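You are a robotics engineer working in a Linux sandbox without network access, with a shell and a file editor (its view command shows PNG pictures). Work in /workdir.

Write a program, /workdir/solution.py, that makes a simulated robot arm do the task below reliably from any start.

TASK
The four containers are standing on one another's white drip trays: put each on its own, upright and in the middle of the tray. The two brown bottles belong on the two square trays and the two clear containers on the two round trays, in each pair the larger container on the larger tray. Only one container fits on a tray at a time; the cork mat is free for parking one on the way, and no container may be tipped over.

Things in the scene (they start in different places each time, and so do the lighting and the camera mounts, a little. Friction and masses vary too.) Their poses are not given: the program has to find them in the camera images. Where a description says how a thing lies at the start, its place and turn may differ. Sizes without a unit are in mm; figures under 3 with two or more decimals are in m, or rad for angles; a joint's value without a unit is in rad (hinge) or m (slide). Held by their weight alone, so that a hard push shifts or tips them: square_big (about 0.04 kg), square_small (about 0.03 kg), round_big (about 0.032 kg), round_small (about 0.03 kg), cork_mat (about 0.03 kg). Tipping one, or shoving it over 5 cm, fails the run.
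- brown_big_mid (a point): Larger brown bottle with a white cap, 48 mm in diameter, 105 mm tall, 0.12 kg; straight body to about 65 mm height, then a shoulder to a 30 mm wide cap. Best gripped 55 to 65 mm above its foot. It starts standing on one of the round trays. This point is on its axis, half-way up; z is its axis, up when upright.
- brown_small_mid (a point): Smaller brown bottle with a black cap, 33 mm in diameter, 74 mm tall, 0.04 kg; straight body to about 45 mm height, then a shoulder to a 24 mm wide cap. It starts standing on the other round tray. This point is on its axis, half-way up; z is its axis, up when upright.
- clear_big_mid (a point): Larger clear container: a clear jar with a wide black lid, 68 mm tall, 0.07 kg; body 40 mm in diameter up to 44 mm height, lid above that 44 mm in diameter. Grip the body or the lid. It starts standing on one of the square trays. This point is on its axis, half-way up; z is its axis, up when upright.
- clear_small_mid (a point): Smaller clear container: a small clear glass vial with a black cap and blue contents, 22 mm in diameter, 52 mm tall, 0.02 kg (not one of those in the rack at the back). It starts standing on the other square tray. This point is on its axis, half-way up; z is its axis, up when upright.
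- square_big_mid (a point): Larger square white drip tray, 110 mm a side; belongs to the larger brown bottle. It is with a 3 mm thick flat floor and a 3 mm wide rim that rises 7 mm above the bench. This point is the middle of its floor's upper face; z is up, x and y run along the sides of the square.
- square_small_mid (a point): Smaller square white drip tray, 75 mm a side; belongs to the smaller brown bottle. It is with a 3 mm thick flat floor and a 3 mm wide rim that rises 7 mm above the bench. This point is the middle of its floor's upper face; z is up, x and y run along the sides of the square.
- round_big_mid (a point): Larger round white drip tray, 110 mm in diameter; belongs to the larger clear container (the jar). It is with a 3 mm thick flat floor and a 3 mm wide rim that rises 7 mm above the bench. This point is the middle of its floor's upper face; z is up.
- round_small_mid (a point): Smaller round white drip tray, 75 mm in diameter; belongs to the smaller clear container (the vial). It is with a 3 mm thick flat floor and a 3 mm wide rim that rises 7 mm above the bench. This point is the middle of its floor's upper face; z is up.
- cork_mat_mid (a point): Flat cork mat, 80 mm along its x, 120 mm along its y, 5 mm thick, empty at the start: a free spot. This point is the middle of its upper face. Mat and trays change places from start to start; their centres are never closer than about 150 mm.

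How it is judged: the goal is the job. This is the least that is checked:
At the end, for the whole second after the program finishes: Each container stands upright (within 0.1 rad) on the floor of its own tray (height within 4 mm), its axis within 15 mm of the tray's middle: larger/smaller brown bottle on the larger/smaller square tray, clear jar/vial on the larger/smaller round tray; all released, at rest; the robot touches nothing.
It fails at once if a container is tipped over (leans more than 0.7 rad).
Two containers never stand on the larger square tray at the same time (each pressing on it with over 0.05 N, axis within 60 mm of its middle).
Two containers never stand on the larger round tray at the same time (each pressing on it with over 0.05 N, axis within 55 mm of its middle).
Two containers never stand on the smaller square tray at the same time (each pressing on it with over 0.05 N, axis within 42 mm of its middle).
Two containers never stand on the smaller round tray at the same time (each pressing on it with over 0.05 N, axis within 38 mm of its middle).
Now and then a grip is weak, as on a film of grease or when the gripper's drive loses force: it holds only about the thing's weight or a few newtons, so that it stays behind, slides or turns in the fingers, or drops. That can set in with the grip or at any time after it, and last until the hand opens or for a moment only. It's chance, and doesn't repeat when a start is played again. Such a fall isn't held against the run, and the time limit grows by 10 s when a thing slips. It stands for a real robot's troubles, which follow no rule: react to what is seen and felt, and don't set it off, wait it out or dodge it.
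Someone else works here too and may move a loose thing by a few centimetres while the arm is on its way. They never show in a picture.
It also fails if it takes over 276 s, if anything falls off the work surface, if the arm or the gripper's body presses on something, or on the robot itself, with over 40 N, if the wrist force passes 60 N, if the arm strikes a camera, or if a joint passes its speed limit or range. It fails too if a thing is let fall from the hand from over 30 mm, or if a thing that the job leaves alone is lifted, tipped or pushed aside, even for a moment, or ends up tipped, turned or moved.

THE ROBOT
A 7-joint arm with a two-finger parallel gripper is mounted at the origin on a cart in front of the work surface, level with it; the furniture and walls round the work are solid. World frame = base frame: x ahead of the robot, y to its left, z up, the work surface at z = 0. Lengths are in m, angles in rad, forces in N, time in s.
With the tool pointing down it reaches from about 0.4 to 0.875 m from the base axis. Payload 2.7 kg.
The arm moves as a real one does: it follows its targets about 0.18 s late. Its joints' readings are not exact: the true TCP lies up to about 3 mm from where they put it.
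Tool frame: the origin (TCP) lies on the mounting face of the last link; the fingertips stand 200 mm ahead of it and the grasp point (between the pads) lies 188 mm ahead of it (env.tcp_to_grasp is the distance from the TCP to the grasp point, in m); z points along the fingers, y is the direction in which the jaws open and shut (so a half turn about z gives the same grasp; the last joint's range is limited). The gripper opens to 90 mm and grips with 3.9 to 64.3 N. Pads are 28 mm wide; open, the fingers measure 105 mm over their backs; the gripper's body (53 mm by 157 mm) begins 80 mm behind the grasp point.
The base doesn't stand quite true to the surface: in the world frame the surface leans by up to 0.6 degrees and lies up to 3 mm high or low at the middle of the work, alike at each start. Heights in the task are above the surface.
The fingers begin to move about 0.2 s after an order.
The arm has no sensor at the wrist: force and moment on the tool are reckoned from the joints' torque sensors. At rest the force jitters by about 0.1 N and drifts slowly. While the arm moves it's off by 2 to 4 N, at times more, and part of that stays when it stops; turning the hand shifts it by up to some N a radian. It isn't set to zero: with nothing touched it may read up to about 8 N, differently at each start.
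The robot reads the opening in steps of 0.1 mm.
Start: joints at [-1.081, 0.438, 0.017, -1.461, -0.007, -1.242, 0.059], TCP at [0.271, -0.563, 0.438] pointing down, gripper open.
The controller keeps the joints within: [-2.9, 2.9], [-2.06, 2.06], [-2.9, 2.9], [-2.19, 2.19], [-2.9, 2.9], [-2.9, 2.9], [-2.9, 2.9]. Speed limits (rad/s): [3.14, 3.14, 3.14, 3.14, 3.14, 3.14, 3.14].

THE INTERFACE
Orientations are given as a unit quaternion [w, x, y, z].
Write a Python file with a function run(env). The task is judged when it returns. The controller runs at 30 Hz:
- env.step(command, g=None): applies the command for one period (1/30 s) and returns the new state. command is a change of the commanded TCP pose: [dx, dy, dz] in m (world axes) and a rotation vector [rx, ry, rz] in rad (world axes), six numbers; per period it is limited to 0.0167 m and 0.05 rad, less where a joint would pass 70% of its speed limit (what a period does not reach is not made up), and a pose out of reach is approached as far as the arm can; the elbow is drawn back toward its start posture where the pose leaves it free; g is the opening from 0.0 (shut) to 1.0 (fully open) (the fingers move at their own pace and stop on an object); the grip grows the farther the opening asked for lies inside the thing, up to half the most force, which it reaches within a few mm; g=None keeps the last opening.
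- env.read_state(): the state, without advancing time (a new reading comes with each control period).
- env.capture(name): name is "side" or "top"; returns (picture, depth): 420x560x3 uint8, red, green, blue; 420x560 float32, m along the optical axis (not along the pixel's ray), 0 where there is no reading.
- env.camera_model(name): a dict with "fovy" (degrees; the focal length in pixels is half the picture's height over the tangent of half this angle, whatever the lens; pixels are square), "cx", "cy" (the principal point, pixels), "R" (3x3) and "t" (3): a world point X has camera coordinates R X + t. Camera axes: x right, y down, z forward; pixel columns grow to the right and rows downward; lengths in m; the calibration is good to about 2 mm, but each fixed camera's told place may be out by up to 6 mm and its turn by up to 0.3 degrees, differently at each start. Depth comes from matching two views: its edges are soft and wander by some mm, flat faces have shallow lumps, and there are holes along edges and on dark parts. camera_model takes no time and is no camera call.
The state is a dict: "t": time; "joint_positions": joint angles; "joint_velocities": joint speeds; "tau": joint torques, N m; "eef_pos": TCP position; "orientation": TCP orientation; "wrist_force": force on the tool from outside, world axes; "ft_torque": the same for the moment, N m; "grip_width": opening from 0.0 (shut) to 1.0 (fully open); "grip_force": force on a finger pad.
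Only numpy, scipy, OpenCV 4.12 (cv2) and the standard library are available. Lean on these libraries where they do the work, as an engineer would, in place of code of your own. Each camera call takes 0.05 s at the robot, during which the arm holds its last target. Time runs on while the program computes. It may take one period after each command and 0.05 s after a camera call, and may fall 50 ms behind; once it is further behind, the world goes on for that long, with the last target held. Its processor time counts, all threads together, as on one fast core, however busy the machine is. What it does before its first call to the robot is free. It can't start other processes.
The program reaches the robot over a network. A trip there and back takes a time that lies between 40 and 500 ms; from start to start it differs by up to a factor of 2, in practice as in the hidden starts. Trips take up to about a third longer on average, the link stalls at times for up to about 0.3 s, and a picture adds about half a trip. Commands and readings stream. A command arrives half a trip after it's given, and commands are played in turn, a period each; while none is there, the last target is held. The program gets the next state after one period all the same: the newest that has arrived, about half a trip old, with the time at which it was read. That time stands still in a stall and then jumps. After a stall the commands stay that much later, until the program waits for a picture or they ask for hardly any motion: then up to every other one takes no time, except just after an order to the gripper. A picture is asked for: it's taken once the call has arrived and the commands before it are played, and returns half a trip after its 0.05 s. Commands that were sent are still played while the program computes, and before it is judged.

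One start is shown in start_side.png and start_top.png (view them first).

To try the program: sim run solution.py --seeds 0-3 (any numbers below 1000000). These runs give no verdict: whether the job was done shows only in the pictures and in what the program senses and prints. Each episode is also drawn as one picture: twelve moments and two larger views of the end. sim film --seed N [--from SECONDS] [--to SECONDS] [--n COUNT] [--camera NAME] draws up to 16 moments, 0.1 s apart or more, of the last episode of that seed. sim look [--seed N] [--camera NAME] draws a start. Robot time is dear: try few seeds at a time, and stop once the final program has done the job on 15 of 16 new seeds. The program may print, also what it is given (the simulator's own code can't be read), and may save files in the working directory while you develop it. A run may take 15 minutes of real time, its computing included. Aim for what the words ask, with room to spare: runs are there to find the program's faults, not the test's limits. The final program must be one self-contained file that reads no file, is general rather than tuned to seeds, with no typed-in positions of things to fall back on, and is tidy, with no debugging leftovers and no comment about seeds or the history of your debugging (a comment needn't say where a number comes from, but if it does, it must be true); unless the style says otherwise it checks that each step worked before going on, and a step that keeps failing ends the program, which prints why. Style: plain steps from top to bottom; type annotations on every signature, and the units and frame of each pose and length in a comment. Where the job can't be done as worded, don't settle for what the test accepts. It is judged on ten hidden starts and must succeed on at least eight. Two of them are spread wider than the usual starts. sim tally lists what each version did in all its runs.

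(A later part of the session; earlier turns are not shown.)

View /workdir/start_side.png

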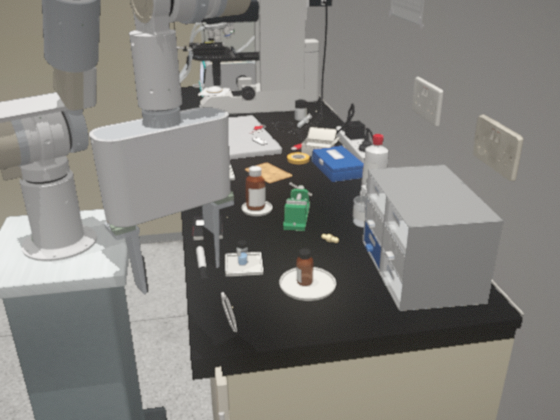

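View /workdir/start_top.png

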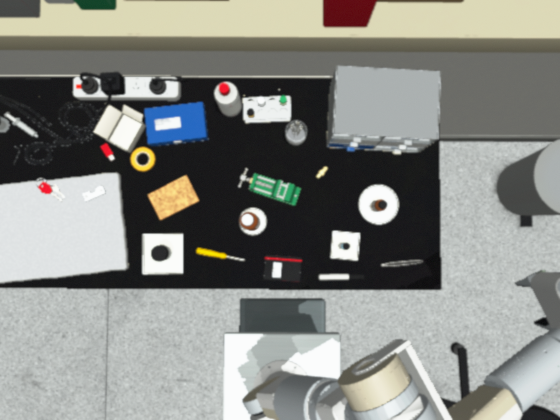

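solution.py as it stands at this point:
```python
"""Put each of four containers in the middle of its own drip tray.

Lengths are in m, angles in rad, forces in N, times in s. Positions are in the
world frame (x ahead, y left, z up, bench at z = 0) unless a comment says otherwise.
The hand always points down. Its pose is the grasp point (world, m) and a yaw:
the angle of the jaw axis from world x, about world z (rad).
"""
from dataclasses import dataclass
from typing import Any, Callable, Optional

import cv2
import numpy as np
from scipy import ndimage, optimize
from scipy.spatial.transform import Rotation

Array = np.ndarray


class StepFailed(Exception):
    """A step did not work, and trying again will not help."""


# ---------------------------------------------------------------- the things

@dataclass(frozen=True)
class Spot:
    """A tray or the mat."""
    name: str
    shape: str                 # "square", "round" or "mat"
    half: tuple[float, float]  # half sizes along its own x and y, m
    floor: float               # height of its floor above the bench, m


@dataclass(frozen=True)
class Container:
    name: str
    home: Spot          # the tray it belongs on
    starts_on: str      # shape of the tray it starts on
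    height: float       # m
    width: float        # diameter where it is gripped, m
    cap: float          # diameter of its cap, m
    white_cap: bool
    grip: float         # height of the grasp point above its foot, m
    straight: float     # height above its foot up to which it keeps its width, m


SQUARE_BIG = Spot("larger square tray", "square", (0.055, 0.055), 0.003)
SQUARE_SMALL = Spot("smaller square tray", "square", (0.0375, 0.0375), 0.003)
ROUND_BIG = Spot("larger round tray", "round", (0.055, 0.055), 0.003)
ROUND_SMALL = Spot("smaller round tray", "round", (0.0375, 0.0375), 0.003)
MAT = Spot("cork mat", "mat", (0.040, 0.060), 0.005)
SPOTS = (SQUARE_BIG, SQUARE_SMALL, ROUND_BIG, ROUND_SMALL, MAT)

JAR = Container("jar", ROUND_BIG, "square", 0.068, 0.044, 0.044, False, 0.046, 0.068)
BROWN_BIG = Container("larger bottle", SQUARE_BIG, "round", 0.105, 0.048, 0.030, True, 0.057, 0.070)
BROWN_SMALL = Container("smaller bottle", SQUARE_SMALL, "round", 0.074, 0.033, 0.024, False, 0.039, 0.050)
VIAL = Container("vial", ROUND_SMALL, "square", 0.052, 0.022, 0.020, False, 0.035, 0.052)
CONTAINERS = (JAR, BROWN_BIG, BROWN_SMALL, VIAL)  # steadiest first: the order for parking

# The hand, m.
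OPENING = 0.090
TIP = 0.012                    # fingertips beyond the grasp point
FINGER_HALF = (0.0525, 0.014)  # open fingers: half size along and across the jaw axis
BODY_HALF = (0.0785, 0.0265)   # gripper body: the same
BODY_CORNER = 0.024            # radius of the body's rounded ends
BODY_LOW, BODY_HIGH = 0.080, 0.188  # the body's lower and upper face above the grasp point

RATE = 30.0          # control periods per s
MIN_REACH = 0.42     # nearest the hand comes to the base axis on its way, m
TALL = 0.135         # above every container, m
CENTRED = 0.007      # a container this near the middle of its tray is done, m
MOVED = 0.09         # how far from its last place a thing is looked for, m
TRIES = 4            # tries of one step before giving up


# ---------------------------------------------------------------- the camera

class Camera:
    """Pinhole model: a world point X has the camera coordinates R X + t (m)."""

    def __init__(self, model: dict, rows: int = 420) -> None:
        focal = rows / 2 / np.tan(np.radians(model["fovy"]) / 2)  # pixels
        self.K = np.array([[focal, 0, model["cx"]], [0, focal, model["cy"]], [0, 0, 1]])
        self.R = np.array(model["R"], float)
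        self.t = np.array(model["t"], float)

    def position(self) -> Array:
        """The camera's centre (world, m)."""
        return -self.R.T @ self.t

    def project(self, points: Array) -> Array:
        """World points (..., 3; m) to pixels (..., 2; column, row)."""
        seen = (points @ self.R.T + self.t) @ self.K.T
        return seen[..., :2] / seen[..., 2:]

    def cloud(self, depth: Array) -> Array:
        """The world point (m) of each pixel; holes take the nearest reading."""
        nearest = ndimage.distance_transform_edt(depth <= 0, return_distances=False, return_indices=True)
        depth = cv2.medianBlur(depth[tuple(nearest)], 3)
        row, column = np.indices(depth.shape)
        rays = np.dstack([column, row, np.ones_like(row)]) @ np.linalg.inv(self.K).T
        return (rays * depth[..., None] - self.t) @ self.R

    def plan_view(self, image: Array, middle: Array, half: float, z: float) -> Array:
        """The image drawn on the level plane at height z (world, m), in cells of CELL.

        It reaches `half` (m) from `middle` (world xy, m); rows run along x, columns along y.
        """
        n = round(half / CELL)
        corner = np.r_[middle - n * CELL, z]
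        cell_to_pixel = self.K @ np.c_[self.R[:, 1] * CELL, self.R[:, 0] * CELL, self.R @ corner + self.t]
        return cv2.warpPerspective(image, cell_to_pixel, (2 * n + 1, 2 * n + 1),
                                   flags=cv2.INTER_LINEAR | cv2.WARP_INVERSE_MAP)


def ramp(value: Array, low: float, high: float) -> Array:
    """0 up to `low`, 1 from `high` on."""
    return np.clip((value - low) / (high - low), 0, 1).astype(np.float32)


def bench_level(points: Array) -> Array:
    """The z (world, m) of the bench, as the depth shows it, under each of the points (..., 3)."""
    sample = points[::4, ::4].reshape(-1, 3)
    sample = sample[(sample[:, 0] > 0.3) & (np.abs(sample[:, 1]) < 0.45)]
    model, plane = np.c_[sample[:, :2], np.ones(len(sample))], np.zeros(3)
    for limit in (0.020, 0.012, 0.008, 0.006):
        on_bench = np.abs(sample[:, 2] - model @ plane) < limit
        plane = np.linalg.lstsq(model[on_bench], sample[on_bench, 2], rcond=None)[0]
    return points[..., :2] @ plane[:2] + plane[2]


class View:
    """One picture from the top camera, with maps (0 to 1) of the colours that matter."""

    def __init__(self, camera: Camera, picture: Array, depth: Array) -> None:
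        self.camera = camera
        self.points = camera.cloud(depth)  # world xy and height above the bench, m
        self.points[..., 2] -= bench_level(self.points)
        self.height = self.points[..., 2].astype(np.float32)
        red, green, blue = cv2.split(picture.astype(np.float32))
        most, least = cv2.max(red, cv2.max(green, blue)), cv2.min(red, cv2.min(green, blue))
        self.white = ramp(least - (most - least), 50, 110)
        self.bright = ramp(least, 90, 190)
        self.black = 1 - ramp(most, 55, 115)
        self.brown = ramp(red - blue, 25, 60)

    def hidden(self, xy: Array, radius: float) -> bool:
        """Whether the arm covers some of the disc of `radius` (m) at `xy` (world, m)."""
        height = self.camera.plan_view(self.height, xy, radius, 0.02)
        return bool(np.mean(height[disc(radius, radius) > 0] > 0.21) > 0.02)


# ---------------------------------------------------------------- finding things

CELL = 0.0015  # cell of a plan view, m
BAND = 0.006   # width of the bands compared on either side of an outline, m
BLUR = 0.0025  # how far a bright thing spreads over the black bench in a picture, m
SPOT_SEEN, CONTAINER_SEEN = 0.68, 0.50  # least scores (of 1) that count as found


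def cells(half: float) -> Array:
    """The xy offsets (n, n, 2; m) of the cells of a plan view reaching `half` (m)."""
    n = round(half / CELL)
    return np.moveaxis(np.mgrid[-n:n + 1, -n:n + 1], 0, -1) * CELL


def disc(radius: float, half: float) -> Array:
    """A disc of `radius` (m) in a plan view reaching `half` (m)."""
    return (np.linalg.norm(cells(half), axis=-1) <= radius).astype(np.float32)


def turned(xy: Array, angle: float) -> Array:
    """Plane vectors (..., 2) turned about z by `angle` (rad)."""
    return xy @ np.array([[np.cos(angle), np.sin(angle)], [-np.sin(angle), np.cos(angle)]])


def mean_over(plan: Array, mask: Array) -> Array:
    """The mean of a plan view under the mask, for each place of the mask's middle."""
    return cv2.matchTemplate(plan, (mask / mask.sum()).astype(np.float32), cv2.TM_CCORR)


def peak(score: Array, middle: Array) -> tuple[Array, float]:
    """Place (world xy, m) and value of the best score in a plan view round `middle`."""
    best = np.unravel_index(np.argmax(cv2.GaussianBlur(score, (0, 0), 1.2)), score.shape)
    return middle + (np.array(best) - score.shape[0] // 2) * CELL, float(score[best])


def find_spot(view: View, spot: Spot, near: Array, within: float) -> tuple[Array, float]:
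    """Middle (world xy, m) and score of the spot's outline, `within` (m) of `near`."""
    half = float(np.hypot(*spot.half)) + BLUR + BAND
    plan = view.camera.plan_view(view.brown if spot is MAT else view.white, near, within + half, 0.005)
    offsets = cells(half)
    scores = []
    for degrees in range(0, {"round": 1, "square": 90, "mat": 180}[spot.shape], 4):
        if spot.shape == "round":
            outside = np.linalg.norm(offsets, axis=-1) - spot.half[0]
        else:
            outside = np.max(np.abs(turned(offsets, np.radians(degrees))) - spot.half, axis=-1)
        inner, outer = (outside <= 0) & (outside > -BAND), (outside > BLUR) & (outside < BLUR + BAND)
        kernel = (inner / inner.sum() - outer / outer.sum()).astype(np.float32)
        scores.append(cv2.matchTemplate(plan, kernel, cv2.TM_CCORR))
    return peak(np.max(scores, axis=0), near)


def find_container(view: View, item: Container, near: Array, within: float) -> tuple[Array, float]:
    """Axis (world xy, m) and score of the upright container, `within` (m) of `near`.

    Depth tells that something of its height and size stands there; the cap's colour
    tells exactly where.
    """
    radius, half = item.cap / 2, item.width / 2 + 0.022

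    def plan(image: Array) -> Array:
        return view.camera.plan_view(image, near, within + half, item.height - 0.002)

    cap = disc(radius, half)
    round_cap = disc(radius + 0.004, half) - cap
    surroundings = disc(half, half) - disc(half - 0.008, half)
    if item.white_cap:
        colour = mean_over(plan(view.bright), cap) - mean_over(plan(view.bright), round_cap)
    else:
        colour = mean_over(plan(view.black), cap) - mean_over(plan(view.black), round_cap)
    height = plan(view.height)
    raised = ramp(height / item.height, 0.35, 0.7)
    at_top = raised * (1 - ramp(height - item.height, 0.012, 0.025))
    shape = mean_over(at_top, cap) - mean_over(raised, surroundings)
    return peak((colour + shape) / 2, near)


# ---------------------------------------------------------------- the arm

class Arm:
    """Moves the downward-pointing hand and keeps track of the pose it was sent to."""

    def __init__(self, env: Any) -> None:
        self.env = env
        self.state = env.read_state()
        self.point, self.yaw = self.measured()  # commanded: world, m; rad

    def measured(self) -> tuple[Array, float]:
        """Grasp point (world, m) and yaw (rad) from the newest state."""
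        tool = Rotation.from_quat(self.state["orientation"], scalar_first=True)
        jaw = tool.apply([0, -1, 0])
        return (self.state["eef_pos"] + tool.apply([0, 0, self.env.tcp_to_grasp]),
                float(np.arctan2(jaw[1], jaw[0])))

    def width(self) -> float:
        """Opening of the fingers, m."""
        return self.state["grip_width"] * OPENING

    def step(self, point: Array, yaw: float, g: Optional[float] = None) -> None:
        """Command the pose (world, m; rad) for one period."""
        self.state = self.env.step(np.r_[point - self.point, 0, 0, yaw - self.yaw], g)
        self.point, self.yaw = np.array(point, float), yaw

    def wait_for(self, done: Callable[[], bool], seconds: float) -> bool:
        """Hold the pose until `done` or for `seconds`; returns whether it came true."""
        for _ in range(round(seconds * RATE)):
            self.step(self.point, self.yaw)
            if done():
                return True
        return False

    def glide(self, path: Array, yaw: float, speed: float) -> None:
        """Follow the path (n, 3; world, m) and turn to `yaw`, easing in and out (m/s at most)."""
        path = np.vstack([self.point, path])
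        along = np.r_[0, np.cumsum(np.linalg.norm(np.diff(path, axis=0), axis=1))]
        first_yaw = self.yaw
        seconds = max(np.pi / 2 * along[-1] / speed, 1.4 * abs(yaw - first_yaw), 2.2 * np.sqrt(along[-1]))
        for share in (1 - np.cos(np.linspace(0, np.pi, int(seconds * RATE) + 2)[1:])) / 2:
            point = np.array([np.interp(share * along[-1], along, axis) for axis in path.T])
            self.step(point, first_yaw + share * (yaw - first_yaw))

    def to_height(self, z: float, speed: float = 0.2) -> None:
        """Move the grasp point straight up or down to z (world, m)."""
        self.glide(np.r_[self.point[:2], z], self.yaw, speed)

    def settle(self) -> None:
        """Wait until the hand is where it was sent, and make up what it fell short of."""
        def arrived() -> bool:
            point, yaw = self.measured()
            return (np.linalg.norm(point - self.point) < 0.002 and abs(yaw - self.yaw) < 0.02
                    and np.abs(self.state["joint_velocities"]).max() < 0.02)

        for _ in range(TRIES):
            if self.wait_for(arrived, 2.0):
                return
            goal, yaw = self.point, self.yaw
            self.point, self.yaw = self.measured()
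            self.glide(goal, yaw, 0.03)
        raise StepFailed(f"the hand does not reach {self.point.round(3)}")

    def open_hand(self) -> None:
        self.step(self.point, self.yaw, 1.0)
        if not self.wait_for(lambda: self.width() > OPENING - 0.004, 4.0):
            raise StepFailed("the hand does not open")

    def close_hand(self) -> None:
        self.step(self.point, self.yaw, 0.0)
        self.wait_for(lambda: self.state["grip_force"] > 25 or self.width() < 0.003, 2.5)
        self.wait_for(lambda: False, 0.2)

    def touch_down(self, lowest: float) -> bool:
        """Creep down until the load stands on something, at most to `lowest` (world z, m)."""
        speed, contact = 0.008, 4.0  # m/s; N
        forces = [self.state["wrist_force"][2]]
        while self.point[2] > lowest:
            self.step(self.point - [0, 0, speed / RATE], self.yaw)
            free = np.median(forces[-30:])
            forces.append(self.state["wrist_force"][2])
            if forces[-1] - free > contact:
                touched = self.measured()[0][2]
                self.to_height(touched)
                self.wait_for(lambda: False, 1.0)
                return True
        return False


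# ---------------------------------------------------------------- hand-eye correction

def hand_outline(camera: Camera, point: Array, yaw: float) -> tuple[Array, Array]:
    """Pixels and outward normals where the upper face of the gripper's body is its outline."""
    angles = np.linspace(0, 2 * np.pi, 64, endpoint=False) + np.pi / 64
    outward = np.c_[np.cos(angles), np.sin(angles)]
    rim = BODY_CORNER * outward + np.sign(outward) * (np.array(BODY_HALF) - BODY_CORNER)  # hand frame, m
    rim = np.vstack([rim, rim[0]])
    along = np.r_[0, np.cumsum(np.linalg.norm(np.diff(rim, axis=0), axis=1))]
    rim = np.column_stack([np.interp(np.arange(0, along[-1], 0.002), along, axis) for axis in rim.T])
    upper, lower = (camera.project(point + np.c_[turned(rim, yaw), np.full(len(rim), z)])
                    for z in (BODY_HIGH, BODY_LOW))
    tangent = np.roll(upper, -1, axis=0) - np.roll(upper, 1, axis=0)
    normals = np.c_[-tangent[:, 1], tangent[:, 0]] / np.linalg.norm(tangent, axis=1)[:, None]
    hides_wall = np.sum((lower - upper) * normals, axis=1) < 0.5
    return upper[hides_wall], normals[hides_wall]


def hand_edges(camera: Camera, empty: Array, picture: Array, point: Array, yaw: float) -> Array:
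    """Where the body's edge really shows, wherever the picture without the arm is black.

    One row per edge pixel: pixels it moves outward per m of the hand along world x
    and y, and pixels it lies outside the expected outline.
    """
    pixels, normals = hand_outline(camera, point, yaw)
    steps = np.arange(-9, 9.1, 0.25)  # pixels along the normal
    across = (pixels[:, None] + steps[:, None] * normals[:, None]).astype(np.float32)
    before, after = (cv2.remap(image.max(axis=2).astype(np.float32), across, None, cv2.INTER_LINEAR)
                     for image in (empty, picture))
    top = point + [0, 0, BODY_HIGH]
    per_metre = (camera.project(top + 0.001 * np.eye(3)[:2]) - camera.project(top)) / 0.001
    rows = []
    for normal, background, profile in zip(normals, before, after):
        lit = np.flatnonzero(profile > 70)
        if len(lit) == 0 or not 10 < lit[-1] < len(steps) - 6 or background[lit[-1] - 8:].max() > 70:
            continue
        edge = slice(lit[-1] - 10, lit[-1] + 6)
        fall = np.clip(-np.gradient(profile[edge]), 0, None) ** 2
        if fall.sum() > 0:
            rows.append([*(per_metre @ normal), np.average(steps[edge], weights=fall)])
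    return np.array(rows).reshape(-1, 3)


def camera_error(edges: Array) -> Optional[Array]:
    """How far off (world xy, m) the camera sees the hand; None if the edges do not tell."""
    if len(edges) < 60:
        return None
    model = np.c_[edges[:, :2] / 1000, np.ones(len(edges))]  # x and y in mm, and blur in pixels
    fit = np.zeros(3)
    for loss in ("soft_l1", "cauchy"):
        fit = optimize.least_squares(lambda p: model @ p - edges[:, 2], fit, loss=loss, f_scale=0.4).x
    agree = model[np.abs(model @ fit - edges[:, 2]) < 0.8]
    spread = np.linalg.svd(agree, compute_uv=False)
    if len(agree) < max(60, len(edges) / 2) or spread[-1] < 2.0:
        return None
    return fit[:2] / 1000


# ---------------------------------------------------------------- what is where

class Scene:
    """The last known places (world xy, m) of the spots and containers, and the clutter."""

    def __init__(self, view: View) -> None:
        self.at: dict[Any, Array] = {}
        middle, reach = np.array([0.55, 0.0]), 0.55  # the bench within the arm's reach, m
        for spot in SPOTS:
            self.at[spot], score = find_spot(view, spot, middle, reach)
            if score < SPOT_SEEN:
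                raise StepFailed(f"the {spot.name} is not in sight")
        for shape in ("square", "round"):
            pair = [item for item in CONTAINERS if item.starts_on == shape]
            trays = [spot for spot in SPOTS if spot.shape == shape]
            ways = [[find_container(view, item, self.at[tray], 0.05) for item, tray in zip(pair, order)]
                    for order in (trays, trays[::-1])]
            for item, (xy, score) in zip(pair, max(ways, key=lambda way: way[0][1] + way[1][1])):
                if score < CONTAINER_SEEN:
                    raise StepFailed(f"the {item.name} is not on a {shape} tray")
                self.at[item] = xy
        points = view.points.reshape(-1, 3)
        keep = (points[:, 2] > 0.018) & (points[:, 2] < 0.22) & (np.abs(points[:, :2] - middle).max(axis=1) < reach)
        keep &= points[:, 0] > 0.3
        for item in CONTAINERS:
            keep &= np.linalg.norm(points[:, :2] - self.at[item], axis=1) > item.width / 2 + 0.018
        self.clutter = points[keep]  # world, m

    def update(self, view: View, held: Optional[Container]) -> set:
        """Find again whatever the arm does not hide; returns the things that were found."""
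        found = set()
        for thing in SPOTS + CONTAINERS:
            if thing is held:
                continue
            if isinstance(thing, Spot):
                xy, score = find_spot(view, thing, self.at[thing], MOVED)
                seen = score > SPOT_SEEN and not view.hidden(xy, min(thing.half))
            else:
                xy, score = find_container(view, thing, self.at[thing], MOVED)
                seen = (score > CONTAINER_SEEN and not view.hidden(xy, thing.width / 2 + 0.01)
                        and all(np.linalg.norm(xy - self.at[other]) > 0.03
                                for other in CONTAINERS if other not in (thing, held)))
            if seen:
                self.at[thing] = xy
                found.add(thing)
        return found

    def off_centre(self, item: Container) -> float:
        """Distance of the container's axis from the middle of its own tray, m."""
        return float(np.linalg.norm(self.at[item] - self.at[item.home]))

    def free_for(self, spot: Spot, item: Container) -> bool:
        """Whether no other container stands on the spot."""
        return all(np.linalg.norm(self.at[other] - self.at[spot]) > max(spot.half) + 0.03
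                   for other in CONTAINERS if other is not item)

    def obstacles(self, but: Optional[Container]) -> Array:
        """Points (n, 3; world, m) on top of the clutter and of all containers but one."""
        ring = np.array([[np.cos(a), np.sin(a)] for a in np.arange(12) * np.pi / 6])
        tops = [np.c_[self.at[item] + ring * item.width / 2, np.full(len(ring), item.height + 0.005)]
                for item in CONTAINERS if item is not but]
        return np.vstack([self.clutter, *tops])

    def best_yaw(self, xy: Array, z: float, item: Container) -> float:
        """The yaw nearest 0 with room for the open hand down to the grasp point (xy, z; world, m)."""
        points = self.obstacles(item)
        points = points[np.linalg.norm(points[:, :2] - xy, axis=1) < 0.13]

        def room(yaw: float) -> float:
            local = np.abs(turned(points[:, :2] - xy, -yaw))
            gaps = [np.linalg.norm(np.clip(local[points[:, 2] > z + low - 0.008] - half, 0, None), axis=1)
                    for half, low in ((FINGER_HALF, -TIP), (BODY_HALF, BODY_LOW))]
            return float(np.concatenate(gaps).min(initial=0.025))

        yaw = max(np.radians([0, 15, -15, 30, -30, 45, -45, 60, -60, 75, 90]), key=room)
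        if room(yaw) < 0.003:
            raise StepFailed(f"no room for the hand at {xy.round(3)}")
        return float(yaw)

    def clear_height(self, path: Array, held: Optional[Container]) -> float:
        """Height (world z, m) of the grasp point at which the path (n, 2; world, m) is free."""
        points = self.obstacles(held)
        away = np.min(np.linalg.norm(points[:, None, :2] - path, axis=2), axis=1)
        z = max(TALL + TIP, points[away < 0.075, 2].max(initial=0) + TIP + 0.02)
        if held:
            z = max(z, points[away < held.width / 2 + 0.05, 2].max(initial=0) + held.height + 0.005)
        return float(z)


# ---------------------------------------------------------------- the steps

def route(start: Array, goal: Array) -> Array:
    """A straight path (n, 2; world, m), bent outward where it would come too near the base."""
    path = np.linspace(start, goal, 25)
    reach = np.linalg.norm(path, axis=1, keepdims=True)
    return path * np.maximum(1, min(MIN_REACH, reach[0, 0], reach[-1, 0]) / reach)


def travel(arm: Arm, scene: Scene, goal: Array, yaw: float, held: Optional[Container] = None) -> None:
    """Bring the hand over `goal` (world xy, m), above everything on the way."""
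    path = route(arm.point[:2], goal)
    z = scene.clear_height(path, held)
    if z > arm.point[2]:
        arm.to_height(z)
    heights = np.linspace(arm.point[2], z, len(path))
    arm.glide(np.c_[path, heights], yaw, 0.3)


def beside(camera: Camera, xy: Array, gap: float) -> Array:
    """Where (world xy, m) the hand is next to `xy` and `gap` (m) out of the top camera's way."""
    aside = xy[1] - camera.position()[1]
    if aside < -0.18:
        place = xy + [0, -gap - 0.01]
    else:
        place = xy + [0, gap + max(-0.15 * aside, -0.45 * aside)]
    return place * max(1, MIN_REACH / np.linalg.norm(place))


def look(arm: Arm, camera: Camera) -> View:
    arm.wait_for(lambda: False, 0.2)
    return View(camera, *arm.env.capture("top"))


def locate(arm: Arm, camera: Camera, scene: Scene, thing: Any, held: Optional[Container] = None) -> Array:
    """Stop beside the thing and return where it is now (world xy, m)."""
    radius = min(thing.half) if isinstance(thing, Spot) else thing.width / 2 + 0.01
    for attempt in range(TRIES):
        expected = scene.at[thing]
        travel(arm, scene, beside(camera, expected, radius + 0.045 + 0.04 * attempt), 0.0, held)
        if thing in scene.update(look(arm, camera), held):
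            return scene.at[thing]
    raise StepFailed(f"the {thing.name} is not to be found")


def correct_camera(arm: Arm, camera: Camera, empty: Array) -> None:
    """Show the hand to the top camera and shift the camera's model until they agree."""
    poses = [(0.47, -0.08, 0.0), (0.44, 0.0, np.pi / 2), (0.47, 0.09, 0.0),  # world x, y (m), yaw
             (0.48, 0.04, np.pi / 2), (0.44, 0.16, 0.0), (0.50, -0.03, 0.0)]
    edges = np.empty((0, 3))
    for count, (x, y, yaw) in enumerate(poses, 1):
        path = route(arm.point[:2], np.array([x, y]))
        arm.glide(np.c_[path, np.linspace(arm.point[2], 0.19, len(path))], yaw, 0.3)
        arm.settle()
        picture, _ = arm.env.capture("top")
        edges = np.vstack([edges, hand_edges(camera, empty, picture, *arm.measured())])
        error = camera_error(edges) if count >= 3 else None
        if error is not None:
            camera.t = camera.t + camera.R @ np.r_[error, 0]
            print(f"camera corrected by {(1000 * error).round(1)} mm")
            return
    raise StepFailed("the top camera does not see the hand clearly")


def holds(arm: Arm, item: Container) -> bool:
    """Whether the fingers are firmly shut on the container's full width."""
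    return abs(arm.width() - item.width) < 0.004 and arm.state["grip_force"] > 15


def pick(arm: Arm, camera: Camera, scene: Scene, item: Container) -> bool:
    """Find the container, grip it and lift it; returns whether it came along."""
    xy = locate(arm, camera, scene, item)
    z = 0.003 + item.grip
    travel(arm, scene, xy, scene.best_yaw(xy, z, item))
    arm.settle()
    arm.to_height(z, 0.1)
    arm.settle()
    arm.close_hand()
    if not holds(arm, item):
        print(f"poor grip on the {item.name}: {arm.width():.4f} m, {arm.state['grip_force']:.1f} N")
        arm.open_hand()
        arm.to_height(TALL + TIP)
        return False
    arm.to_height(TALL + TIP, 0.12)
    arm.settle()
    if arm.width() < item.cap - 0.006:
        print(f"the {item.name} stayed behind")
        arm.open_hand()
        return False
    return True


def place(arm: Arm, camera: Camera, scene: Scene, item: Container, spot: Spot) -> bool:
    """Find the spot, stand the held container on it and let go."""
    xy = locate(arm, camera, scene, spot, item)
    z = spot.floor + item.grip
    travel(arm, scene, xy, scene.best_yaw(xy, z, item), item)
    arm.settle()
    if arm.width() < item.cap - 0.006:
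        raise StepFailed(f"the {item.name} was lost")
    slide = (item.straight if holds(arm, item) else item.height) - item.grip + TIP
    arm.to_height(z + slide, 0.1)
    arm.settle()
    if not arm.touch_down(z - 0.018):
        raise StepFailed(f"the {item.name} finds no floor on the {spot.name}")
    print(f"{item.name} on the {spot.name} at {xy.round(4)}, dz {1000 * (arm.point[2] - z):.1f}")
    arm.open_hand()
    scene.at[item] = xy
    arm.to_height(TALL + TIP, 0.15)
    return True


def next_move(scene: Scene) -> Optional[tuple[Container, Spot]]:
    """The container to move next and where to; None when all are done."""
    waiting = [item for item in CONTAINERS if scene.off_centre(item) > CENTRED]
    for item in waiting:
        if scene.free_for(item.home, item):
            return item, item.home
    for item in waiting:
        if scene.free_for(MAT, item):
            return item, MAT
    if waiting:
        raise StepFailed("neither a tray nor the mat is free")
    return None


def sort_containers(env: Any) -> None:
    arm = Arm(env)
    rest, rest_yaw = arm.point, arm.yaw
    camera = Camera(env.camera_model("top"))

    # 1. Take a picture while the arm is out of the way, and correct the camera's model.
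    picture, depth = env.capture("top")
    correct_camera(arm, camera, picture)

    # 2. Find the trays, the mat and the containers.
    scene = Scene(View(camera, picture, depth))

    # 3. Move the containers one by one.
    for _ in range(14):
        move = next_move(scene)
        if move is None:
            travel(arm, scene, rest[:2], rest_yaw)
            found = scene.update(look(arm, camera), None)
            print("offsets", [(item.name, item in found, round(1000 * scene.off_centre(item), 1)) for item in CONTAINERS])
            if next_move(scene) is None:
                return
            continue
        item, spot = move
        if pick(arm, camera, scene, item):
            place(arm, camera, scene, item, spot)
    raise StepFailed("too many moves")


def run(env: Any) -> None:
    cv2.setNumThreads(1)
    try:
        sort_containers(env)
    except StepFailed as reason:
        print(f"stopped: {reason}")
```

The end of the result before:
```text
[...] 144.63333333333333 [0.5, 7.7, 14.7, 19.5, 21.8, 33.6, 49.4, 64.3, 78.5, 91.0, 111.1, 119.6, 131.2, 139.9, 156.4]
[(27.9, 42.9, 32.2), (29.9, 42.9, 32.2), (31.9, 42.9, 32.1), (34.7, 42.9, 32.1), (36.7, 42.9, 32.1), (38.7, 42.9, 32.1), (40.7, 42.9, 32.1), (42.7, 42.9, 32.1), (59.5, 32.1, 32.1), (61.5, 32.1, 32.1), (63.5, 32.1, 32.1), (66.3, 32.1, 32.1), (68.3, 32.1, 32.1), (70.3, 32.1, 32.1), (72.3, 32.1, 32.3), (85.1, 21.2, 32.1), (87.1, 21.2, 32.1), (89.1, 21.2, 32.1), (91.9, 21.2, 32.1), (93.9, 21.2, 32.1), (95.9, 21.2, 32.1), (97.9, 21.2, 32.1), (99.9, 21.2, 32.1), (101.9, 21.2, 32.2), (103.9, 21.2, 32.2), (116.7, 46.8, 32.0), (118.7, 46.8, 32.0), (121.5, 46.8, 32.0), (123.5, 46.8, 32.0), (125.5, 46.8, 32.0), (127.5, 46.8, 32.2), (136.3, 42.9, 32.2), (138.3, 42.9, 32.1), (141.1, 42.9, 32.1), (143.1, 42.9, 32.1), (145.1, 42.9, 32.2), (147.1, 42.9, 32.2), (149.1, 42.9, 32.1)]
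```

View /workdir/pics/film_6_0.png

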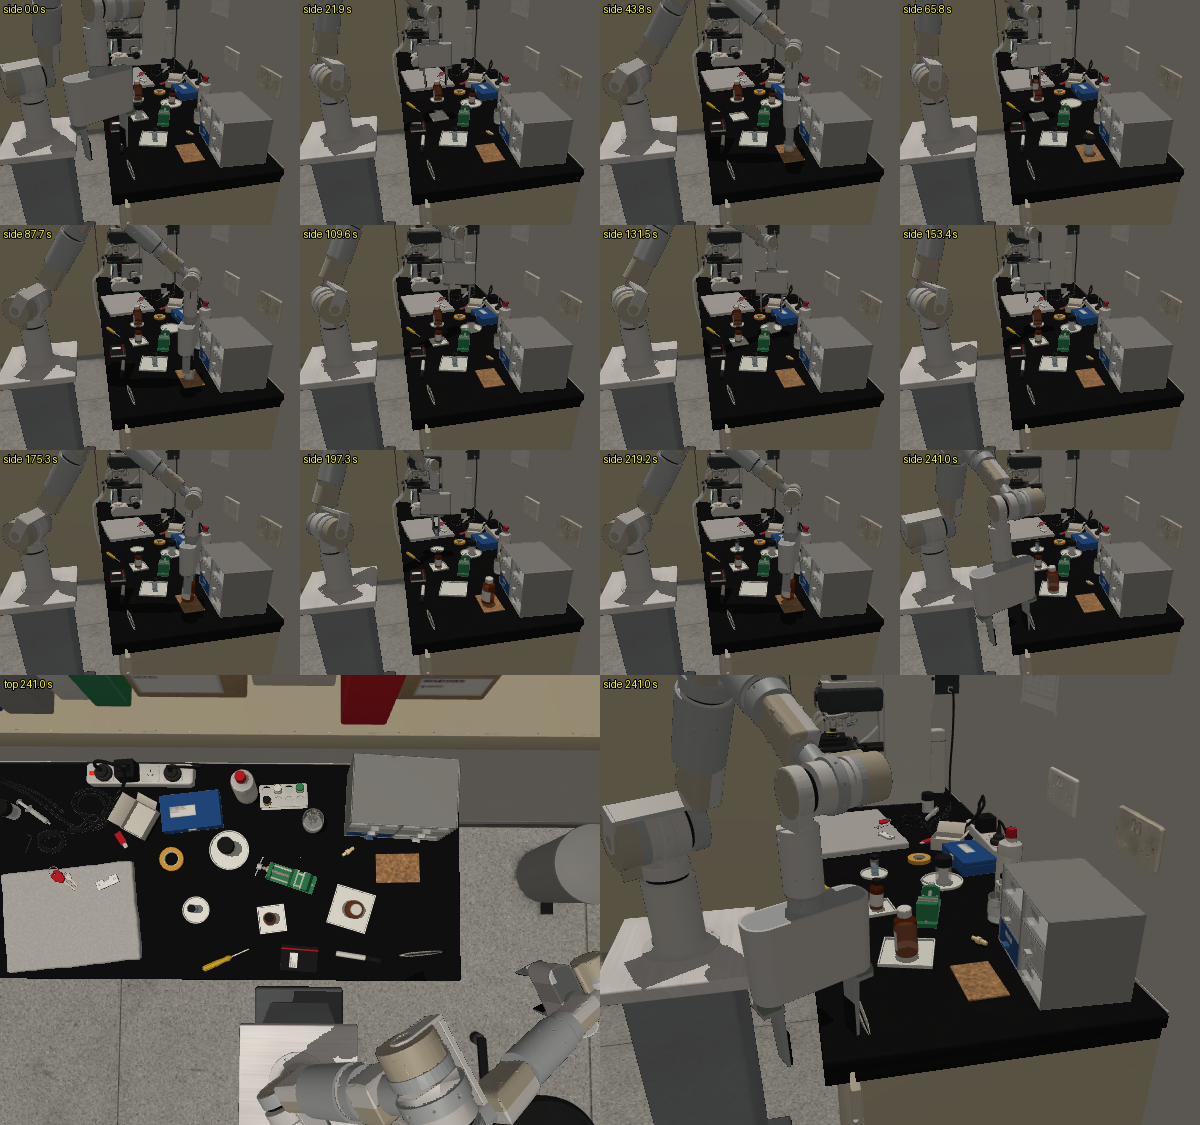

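```bash
cd /workdir; python3 - <<'E'
import pickle,numpy as np,matplotlib
E
cat > td.py <<'E'
import pickle,numpy as np,sys
for f in sys.argv[1:]:
    d=pickle.load(open(f,'rb'));L=d['log']
    t=np.array([l[2]['t'] for l in L]);F=np.array([l[2]['wrist_force'][2] for l in L]);z=np.array([l[2]['eef_pos'][2] for l in L]);c=np.cumsum([l[0][2] for l in L])+z[0]
    for i,l in enumerate(L):
        if l[1]==1.0 and l[2]['grip_force']>20:
            k=slice(i-54,i+30,3)
            print(f,round(t[i],1),round(l[2]['grip_width']*90));print(' c',*(1000*(c[k]-z[i])).round(1));print(' z',*(1000*(z[k]-z[i])).round(1));print(' F',*F[k].round(0).astype(int))
E
python3 td.py data/r19*
```

```text
data/r19416227.pkl 39.5 43
 c -0.2 -1.0 -1.8 -2.6 -3.4 -4.2 -5.0 -2.2 -0.7 -0.7 -0.7 -0.7 -0.7 -0.7 -0.7 -0.7 -0.7 -0.7 -0.7 -0.7 -0.7 -0.7 -0.7 -0.7 -0.7 -0.7 -0.7 -0.7
 z 4.9 4.0 3.2 2.4 1.7 0.9 0.2 0.2 0.1 0.1 0.0 -0.0 -0.0 0.0 0.0 -0.0 -0.0 -0.0 0.0 -0.0 -0.0 -0.0 -0.0 -0.0 -0.5 -0.6 -0.6 -0.6
 F -1 -1 -1 -1 -1 -1 4 10 17 23 29 30 30 30 30 30 30 30 30 30 30 30 30 30 0 0 -1 -1
data/r19416227.pkl 62.9 32
 c -0.1 -0.9 -1.7 -2.5 -3.3 -4.1 -4.9 -2.1 -0.6 -0.6 -0.6 -0.6 -0.6 -0.6 -0.6 -0.6 -0.6 -0.6 -0.6 -0.6 -0.6 -0.6 -0.6 -0.6 -0.6 -0.6 -0.6 -0.6
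 z 5.0 4.1 3.4 2.6 1.8 1.0 0.3 0.2 0.1 0.1 0.0 -0.0 -0.0 -0.0 -0.0 -0.0 -0.0 -0.0 0.0 -0.0 -0.0 -0.0 0.0 -0.0 -0.6 -0.5 -0.5 -0.5
 F -1 -1 -1 0 0 0 8 16 25 33 42 43 43 43 43 43 43 42 42 42 42 42 42 42 -2 0 0 -1
data/r19416227.pkl 89.6 21
 c -0.1 -0.9 -1.7 -2.5 -3.3 -4.1 -4.9 -2.1 -0.6 -0.6 -0.6 -0.6 -0.6 -0.6 -0.6 -0.6 -0.6 -0.6 -0.6 -0.6 -0.6 -0.6 -0.6 -0.6 -0.6 -0.6 -0.6 -0.6
 z 5.0 4.1 3.4 2.5 1.7 1.0 0.3 0.2 0.1 0.0 -0.1 -0.1 -0.1 -0.0 -0.0 -0.0 -0.0 -0.0 0.0 0.0 0.0 0.0 0.0 0.0 -0.3 -0.3 -0.4 -0.4
 F 0 0 1 -1 -1 0 7 14 22 30 37 38 35 34 33 32 32 31 30 30 29 29 28 28 1 0 0 -1
data/r19416227.pkl 115.7 48
 c -0.6 -1.4 -2.2 -3.0 -3.8 -4.6 -5.4 -2.4 -0.8 -0.8 -0.8 -0.8 -0.8 -0.8 -0.8 -0.8 -0.8 -0.8 -0.8 -0.8 -0.8 -0.8 -0.8 -0.8 -0.8 -0.8 -0.8 -0.8
 z 4.5 3.8 2.9 2.1 1.3 0.6 0.1 0.1 0.1 0.0 0.0 -0.0 -0.0 -0.0 0.0 -0.0 -0.0 0.0 0.0 0.0 0.0 0.0 0.0 0.0 -0.4 -0.5 -0.5 -0.5
 F 0 0 0 0 0 0 5 9 12 16 20 20 19 19 19 19 19 19 19 17 17 16 16 16 1 -1 0 -1
data/r19416227.pkl 137.8 43
 c -0.3 -1.1 -1.9 -2.7 -3.5 -4.3 -5.1 -2.3 -0.8 -0.8 -0.8 -0.8 -0.8 -0.8 -0.8 -0.8 -0.8 -0.8 -0.8 -0.8 -0.8 -0.8 -0.8 -0.8 -0.8 -0.8 -0.8 -0.8
 z 4.8 4.0 3.2 2.4 1.6 0.8 0.1 0.1 0.1 0.0 -0.0 -0.0 -0.0 -0.0 -0.0 -0.0 -0.0 -0.0 0.0 -0.0 -0.0 -0.0 -0.0 -0.0 -0.5 -0.5 -0.5 -0.5
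 F -1 -1 -1 -1 -1 -1 4 8 12 18 22 23 23 23 23 23 23 23 23 23 23 23 23 23 0 0 0 -1
data/r19428051.pkl 42.7 43
 c -1.2 -2.0 -2.8 -3.6 -4.4 -5.2 -6.0 -2.6 -0.7 -0.7 -0.7 -0.7 -0.7 -0.7 -0.7 -0.7 -0.7 -0.7 -0.7 -0.7 -0.7 -0.7 -0.7 -0.7 -0.7 -0.7 -0.7 -0.7
 z 4.6 3.9 3.2 2.3 1.5 0.7 0.2 0.2 0.1 0.1 0.0 0.0 -0.0 -0.0 -0.0 0.0 0.0 0.0 0.0 0.0 0.0 0.0 0.0 0.0 -0.0 -0.7 -0.6 -0.6
 F -3 -4 -4 -3 -3 -4 2 6 10 15 18 23 23 23 23 23 23 23 23 23 23 23 23 23 22 -4 -1 -2
data/r19428051.pkl 73.2 32
 c -0.9 -1.7 -2.5 -3.3 -4.1 -4.9 -5.7 -2.8 -1.2 -1.2 -1.2 -1.2 -1.2 -1.2 -1.2 -1.2 -1.2 -1.2 -1.2 -1.2 -1.2 -1.2 -1.2 -1.2 -1.2 -1.2 -1.2 -1.2
 z 4.9 4.1 3.3 2.5 1.7 0.9 0.3 0.3 0.2 0.1 0.1 0.0 -0.0 -0.0 -0.0 -0.0 -0.0 0.0 0.0 -0.0 0.0 0.0 0.0 0.0 -0.3 -0.7 -0.7 -0.7
 F -3 -3 -2 -2 -2 -2 7 13 21 29 36 44 45 45 45 45 45 45 44 44 44 44 44 44 0 -1 -1 -1
data/r19428051.pkl 104.6 21
 c -1.0 -1.8 -2.6 -3.4 -4.2 -5.0 -5.8 -2.4 -0.6 -0.6 -0.6 -0.6 -0.6 -0.6 -0.6 -0.6 -0.6 -0.6 -0.6 -0.6 -0.6 -0.6 -0.6 -0.6 -0.6 -0.6 -0.6 -0.6
 z 4.6 3.8 3.0 2.2 1.4 0.6 0.2 0.2 0.1 0.1 0.0 -0.0 -0.0 -0.0 0.0 0.0 -0.0 0.0 0.0 0.0 0.0 0.0 -0.0 0.0 -0.0 -0.8 -0.7 -0.7
 F -3 -3 -3 -2 -3 -3 2 7 10 13 16 20 19 19 19 19 18 18 18 18 18 18 18 18 10 -3 -2 -2
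data/r19428051.pkl 127.5 47
 c -0.8 -1.6 -2.4 -3.2 -4.0 -4.8 -5.6 -2.3 -0.7 -0.7 -0.7 -0.7 -0.7 -0.7 -0.7 -0.7 -0.7 -0.7 -0.7 -0.7 -0.7 -0.7 -0.7 -0.7 -0.7 -0.7 -0.7 -0.7
 z 4.8 4.0 3.3 2.5 1.7 0.8 0.2 0.1 0.1 0.0 0.0 -0.0 -0.0 -0.0 -0.0 -0.0 0.0 -0.0 0.0 0.0 0.0 0.0 0.0 0.0 -0.1 -0.4 -0.4 -0.4
 F -4 -3 -4 -4 -4 -4 2 8 14 22 28 33 32 31 30 29 28 28 27 27 27 26 26 26 6 -3 -3 -3
data/r19428051.pkl 149.9 43
 c -0.6 -1.4 -2.2 -3.0 -3.8 -4.6 -5.4 -2.2 -0.5 -0.5 -0.5 -0.5 -0.5 -0.5 -0.5 -0.5 -0.5 -0.5 -0.5 -0.5 -0.5 -0.5 -0.5 -0.5 -0.5 -0.5 -0.5 -0.5
 z 5.0 4.2 3.4 2.7 1.8 1.0 0.3 0.2 0.2 0.1 0.1 -0.0 -0.0 -0.0 -0.0 0.0 0.0 -0.0 0.0 0.0 0.0 0.0 0.0 0.0 -0.2 -0.5 -0.5 -0.5
 F -3 -4 -3 -4 -3 -3 5 13 22 30 39 47 46 46 45 44 44 44 44 44 44 44 44 44 6 -2 -3 -3
data/r19484631.pkl 46.6 43
 c -1.1 -1.9 -2.7 -3.5 -4.3 -5.1 -5.9 -2.5 -0.7 -0.7 -0.7 -0.7 -0.7 -0.7 -0.7 -0.7 -0.7 -0.7 -0.7 -0.7 -0.7 -0.7 -0.7 -0.7 -0.7 -0.7 -0.7 -0.7
 z 4.8 4.0 3.2 2.5 1.6 0.8 0.2 0.1 0.1 0.1 0.0 0.0 0.0 0.0 0.0 -0.0 0.0 -0.0 0.0 -0.0 -0.0 -0.0 -0.0 0.0 0.0 -0.5 -0.6 -0.6
 F -3 -4 -4 -4 -4 -4 0 5 10 14 18 22 22 22 22 22 22 22 22 22 22 22 22 21 20 -1 -2 -3
data/r19484631.pkl 74.0 32
 c -0.7 -1.5 -2.3 -3.1 -3.9 -4.7 -5.5 -2.3 -0.5 -0.5 -0.5 -0.5 -0.5 -0.5 -0.5 -0.5 -0.5 -0.5 -0.5 -0.5 -0.5 -0.5 -0.5 -0.5 -0.5 -0.5 -0.5 -0.5
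 z 5.1 4.3 3.6 2.7 1.9 1.1 0.4 0.2 0.1 0.1 0.0 -0.1 -0.1 -0.0 -0.0 -0.0 -0.0 -0.0 0.0 0.0 0.0 0.0 0.0 0.0 0.0 -0.4 -0.4 -0.4
 F -3 -4 -3 -3 -3 -3 2 11 20 28 37 45 45 42 40 39 38 37 37 36 36 35 35 34 34 -2 -3 -3
data/r19484631.pkl 106.5 43
 c -1.1 -1.9 -2.7 -3.5 -4.3 -5.1 -5.9 -2.5 -0.7 -0.7 -0.7 -0.7 -0.7 -0.7 -0.7 -0.7 -0.7 -0.7 -0.7 -0.7 -0.7 -0.7 -0.7 -0.7 -0.7 -0.7 -0.7 -0.7
 z 4.7 4.0 3.2 2.4 1.6 0.8 0.2 0.1 0.1 0.1 0.0 0.0 -0.0 0.0 -0.0 0.0 -0.0 0.0 0.0 0.0 -0.0 -0.0 0.0 -0.0 -0.0 -0.6 -0.8 -0.7
 F -4 -3 -4 -4 -3 -2 4 6 9 13 17 20 21 21 21 21 21 21 21 21 21 21 21 21 21 -2 -3 -3
data/r19484631.pkl 147.4 43
 c -0.9 -1.7 -2.5 -3.3 -4.1 -4.9 -5.7 -2.4 -0.7 -0.7 -0.7 -0.7 -0.7 -0.7 -0.7 -0.7 -0.7 -0.7 -0.7 -0.7 -0.7 -0.7 -0.7 -0.7 -0.7 -0.7 -0.7 -0.7
 z 4.9 4.2 3.3 2.5 1.7 1.0 0.2 0.1 0.1 0.1 0.0 0.0 -0.0 -0.0 -0.0 -0.0 -0.0 -0.0 0.0 0.0 -0.0 -0.0 0.0 -0.0 -0.0 -0.7 -0.8 -0.8
 F -3 -3 -3 -2 -2 -3 1 4 9 12 15 19 20 20 20 20 20 20 20 20 20 20 20 20 20 -2 -3 -3
data/r19484631.pkl 177.6 47
 c -1.1 -1.9 -2.7 -3.5 -4.3 -5.1 -5.9 -2.4 -0.6 -0.6 -0.6 -0.6 -0.6 -0.6 -0.6 -0.6 -0.6 -0.6 -0.6 -0.6 -0.6 -0.6 -0.6 -0.6 -0.6 -0.6 -0.6 -0.6
 z 4.8 4.0 3.2 2.4 1.6 0.8 0.1 0.1 0.1 0.1 0.0 0.0 0.0 0.0 0.0 0.0 0.0 -0.0 0.0 0.0 0.0 -0.0 -0.0 -0.0 -0.0 -0.6 -0.6 -0.6
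 F -4 -4 -4 -3 -3 -4 1 5 9 13 18 21 21 21 20 20 20 20 20 20 20 20 20 20 20 -2 -3 -3
data/r19484631.pkl 203.3 21
 c -1.0 -1.8 -2.6 -3.4 -4.2 -5.0 -5.8 -2.4 -0.6 -0.6 -0.6 -0.6 -0.6 -0.6 -0.6 -0.6 -0.6 -0.6 -0.6 -0.6 -0.6 -0.6 -0.6 -0.6 -0.6 -0.6 -0.6 -0.6
 z 4.9 4.1 3.3 2.5 1.7 0.9 0.3 0.2 0.2 0.1 0.0 -0.0 -0.0 -0.0 -0.0 -0.0 -0.0 -0.0 0.0 0.0 0.0 -0.0 0.0 0.0 0.0 -0.5 -0.6 -0.6
 F -3 -3 -2 -3 -2 -2 5 9 14 19 24 30 30 29 28 27 26 26 26 26 26 26 25 25 25 -3 -2 -3
data/r19484631.pkl 233.9 47
 c -0.8 -1.6 -2.4 -3.2 -4.0 -4.8 -5.6 -2.3 -0.5 -0.5 -0.5 -0.5 -0.5 -0.5 -0.5 -0.5 -0.5 -0.5 -0.5 -0.5 -0.5 -0.5 -0.5 -0.5 -0.5 -0.5 -0.5 -0.5
 z 5.1 4.3 3.5 2.6 1.9 1.1 0.4 0.3 0.3 0.2 0.2 0.0 -0.0 -0.0 -0.0 0.0 0.0 0.0 0.0 -0.0 0.0 0.0 0.0 -0.0 0.0 -0.6 -0.6 -0.6
 F -3 -3 -3 -3 -3 -3 3 10 17 24 31 32 36 36 36 34 33 33 33 33 33 33 33 33 33 -3 -2 -2
Traceback (most recent call last):
  File "<stdin>", line 1, in <module>
ModuleNotFoundError: No module named 'matplotlib'
```

```bash
cd /workdir; cat > res.py <<'E'
import pickle,numpy as np,sys,solution as S
from scipy.spatial.transform import Rotation as Ro
def pose(s):
    R=Ro.from_quat(s['orientation'],scalar_first=True);j=R.apply([0,-1,0]);return s['eef_pos']+R.apply([0,0,.1882]),np.arctan2(j[1],j[0])
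for f in sys.argv[1:]:
    d=pickle.load(open(f,'rb'));L=d['log'];cam=S.Camera(d['top']);tops=[s for s in d['shots'] if s[0]=='top']
    tc=[t for t,a in d['txt'] if 'camera corr' in str(a[0])][0]
    E=[S.hand_edges(cam,tops[0][1][0],s[1][0],*pose(s[2])) for s in tops[1:] if s[2]['t']<=tc]
    e=S.camera_error(np.vstack(E));print(f,[len(x) for x in E],(e*1000).round(1));cam.t=cam.t+cam.R@np.r_[e,0]
    for i,l in enumerate(L):
        if l[1]==1.0 and l[2]['grip_force']>2:
            p,y=pose(l[2]);w=l[2]['grip_width']*.09;c=min(S.CONTAINERS,key=lambda c:abs(c.width-.001-w));out=[]
            for s in [s for s in tops if s[2]['t']>l[2]['t']][:2]:
                v=S.View(cam,*s[1]);xy,sc=S.find_container(v,c,p[:2],.02)
                if sc>.5: out.append(((S.turned(xy-p[:2],-y)*1000).round(1).tolist(),round(sc,2)))
            print('  ',c.name.ljust(15),p[:2].round(2),int(np.degrees(y)),out)
E
python3 res.py data/r19*
```

```text
data/r19416227.pkl [65, 96, 34] [-2.8  4.2]
   jar             [ 0.5  -0.14] 0 [([-1.5, 1.5], 0.84), ([-1.5, 1.5], 0.84)]
   smaller bottle  [0.44 0.04] 0 [([-1.5, 3.0], 0.82), ([-1.5, 3.0], 0.81)]
   vial            [0.39 0.25] 0 [([-1.5, 1.5], 0.64), ([-1.5, 3.0], 0.56)]
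   larger bottle   [0.63 0.18] 0 [([0.0, -4.5], 0.73), ([0.0, -4.5], 0.73)]
   jar             [ 0.52 -0.3 ] 0 [([-3.0, 3.0], 0.87)]
data/r19428051.pkl [81, 83, 27] [ 5.4 -1.9]
   jar             [0.59 0.22] 0 [([-1.5, -3.0], 0.83), ([-1.5, -3.0], 0.87)]
   smaller bottle  [ 0.43 -0.16] 0 [([-1.5, -3.0], 0.85), ([-0.0, -3.0], 0.81)]
   vial            [ 0.58 -0.34] 60 [([-0.7, 1.3], 0.78), ([-1.5, 2.6], 0.74)]
   larger bottle   [0.44 0.23] 0 [([1.5, 1.5], 0.71)]
   jar             [0.42 0.09] 0 [([0.0, 1.5], 0.85)]
data/r19484631.pkl [64, 82, 27] [ 4.6 -2.5]
   jar             [ 0.58 -0.27] 74 [([-1.2, 4.3], 0.85), ([0.3, 4.7], 0.87)]
   smaller bottle  [0.44 0.08] 0 [([0.0, 3.0], 0.82), ([1.5, 3.0], 0.85)]
   jar             [0.63 0.2 ] -30 [([1.2, -8.0], 0.85), ([1.2, -8.0], 0.85)]
   larger bottle   [0.46 0.28] 0 []
   jar             [0.62 0.19] -15 [([0.0, 0.0], 0.85)]
   jar             [0.63 0.2 ] -29 [([1.3, 0.7], 0.85), ([1.3, 0.7], 0.84)]
   larger bottle   [ 0.58 -0.27] 60 [([-3.5, 3.1], 0.8), ([-3.5, 3.1], 0.82)]
   vial            [0.46 0.29] -15 [([1.1, 1.8], 0.75), ([0.0, 0.0], 0.69)]
   larger bottle   [ 0.46 -0.14] 0 [([-4.5, -1.5], 0.82)]
```

```bash
cd /workdir; python3 - <<'E'
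s=open('solution.py').read()
def rep(a,b):
    global s
    assert a in s,a
    s=s.replace(a,b)
def between(a,b,new):
    global s
    i=s.index(a);j=s.index(b,i);s=s[:i]+new+s[j:]
rep("""            return (np.linalg.norm(point - self.point) < 0.002 and abs(yaw - self.yaw) < 0.02
                    and np.abs(self.state["joint_velocities"]).max() < 0.02)
""","""            return np.linalg.norm(point - self.point) < 0.003 and abs(yaw - self.yaw) < 0.03
""")
between("    def close_hand","\n\n# ------",'''    def close_hand(self) -> None:
        self.step(self.point, self.yaw, 0.0)
        self.wait_for(lambda: self.state["grip_force"] > 3 or self.width() < 0.003, 3.0)
        self.wait_for(lambda: False, 0.25)

    def set_down(self, ease: float, expected: float, lowest: float) -> bool:
        """Lower the load until it stands; returns whether that was felt.

        The grip is eased at height `ease`, so that the load slides in the pads when it
        lands instead of being pressed on the tray. The hand goes on to `expected`, then
        creeps, at most to `lowest` (all world z of the grasp point, m).
        """
        free = self.state["wrist_force"][2]  # N

        def landed() -> bool:
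            return self.state["wrist_force"][2] - free > 4.0

        self.to_height(ease)
        self.step(self.point, self.yaw, (self.width() - 0.0008) / OPENING)
        self.to_height(expected, 0.05)
        self.wait_for(lambda: self.measured()[0][2] < expected + 0.002 or landed(), 2.0)
        while not landed() and self.point[2] > lowest:
            self.step(self.point - [0, 0, 0.008 / RATE], self.yaw)
        return landed() or self.wait_for(landed, 1.0)
''')
rep("""def best_yaw(self, xy: Array, z: float, item: Container) -> float:
        \"\"\"The yaw nearest 0 with""","""def best_yaw(self, xy: Array, z: float, item: Container, wish: float) -> float:
        \"\"\"The yaw nearest `wish` with""")
rep("yaw = max(np.radians([0, 15, -15, 30, -30, 45, -45, 60, -60, 75, 90]), key=room)","yaw = max(sorted(np.radians(np.arange(-90, 91, 15)), key=lambda yaw: abs(yaw - wish)), key=room)")
rep("min(initial=0.025)","min(initial=0.020)")
between("def pick(","def next_move",'''def pick(arm: Arm, camera: Camera, scene: Scene, item: Container) -> bool:
    """Find the container, grip it and lift it; returns whether it came along."""
    xy = locate(arm, camera, scene, item)
    z = 0.003 + item.grip
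    travel(arm, scene, xy, scene.best_yaw(xy, z, item, 0.0))
    arm.settle()
    arm.to_height(z, 0.15)
    arm.settle()
    for _ in range(TRIES):
        arm.close_hand()
        if holds(arm, item):
            break
        print(f"poor grip on the {item.name}: {arm.width():.4f} m, {arm.state['grip_force']:.1f} N")
        arm.open_hand()
    else:
        arm.to_height(TALL + TIP)
        return False
    arm.to_height(TALL + TIP, 0.15)
    arm.settle()
    if arm.width() < item.cap - 0.006:
        print(f"the {item.name} stayed behind")
        arm.open_hand()
        return False
    return True


def place(arm: Arm, camera: Camera, scene: Scene, item: Container, spot: Spot) -> bool:
    """Find the spot, stand the held container on it and let go."""
    picked_yaw = arm.yaw
    xy = locate(arm, camera, scene, spot, item)
    z = spot.floor + item.grip
    travel(arm, scene, xy, scene.best_yaw(xy, z, item, picked_yaw), item)
    arm.settle()
    if arm.width() < item.cap - 0.006:
        raise StepFailed(f"the {item.name} was lost")
    if abs(arm.width() - item.width) < 0.004:
        felt = arm.set_down(z + 0.02, z - 0.007, z - 0.012)
    else:
        slid = item.height - item.grip + TIP
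        felt = arm.set_down(z + slid, z + slid - 0.007, z - 0.012)
    print(f"{item.name} on the {spot.name} at {xy.round(4)}, dz {1000 * (arm.point[2] - z):.1f} {felt} {arm.state['grip_force']:.1f}")
    arm.open_hand()
    scene.at[item] = xy
    arm.to_height(TALL + TIP)
    return True


''')
rep("CENTRED = 0.007","CENTRED = 0.009")
open('solution.py','w').write(s)
E
cat solution.py wrap.py > dev.py; sim run dev.py --seeds 3-6
```

```text
seed 3: stopped at 23.65 s: the force at the wrist passed 60 N (23.65 s, 1.14 s of it while the program computed)
  peaks (forces smoothed over 0.04 s; joint_speed as a share of its limit): {'wrist_N': 60.81, 'joint_speed': 0.39}
  printed:
    10.1 camera corrected by [ 0.3 -4. ] mm
    23.5 jar on the cork mat at [0.367 0.324], dz -7.0 True 32.1
    data/r19631255.pkl
seed 4: stopped at 61.88 s: the force at the wrist passed 60 N (61.88 s, 1.38 s of it while the program computed)
  peaks (forces smoothed over 0.04 s; joint_speed as a share of its limit): {'wrist_N': 60.12, 'joint_speed': 0.39}
  printed:
    10.4 camera corrected by [-5.6 -0.1] mm
    17.0 poor grip on the jar: 0.0435 m, 15.0 N
    28.8 jar on the cork mat at [ 0.448 -0.303], dz -7.0 True 32.2
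    34.0    moved jar [0.  7.5]
    43.8 larger bottle on the larger square tray at [0.412  0.3285], dz -7.0 True 32.4
    50.0    moved larger bottle [ 6.  -1.5]
    61.7 jar on the larger round tray at [0.4135 0.1395], dz -7.0 True 32.1
    data/r19661288.pkl
seed 5: stopped at 63.26 s: the force at the wrist passed 60 N (63.26 s, 1.37 s of it while the program computed)
  peaks (forces smoothed over 0.04 s; joint_speed as a share of its limit): {'wrist_N': 60.46, 'joint_speed': 0.39}
  printed:
    11.3 camera corrected by [-0.4 -2.1] mm
    26.3 jar on the cork mat at [ 0.547 -0.219], dz -7.0 True 32.2
    46.5 larger bottle on the larger square tray at [ 0.4885 -0.366 ], dz -7.0 True 32.0
    60.1    moved larger bottle [0.  7.5]
    63.0 jar on the larger round tray at [0.4105 0.336 ], dz -7.0 True 32.1
    data/r19658695.pkl
seed 6: stopped at 45.11 s: the force at the wrist passed 60 N (45.11 s, 1.16 s of it while the program computed)
  peaks (forces smoothed over 0.04 s; joint_speed as a share of its limit): {'wrist_N': 60.47, 'joint_speed': 0.39}
  printed:
    10.1 camera corrected by [-0.6 -3.3] mm
    27.5 jar on the cork mat at [0.562  0.2775], dz -7.0 True 32.1
    35.8 poor grip on the larger bottle: 0.0463 m, 3.3 N
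    44.8 larger bottle on the larger square tray at [ 0.5725 -0.2295], dz -7.0 True 32.3
    data/r19646637.pkl
seed 3 drawn, picture: /workdir/pics/film_10_3.png
seed 4 drawn, picture: /workdir/pics/film_10_4.png
seed 5 drawn, picture: /workdir/pics/film_10_5.png
seed 6 drawn, picture: /workdir/pics/film_10_6.png
4 run
```

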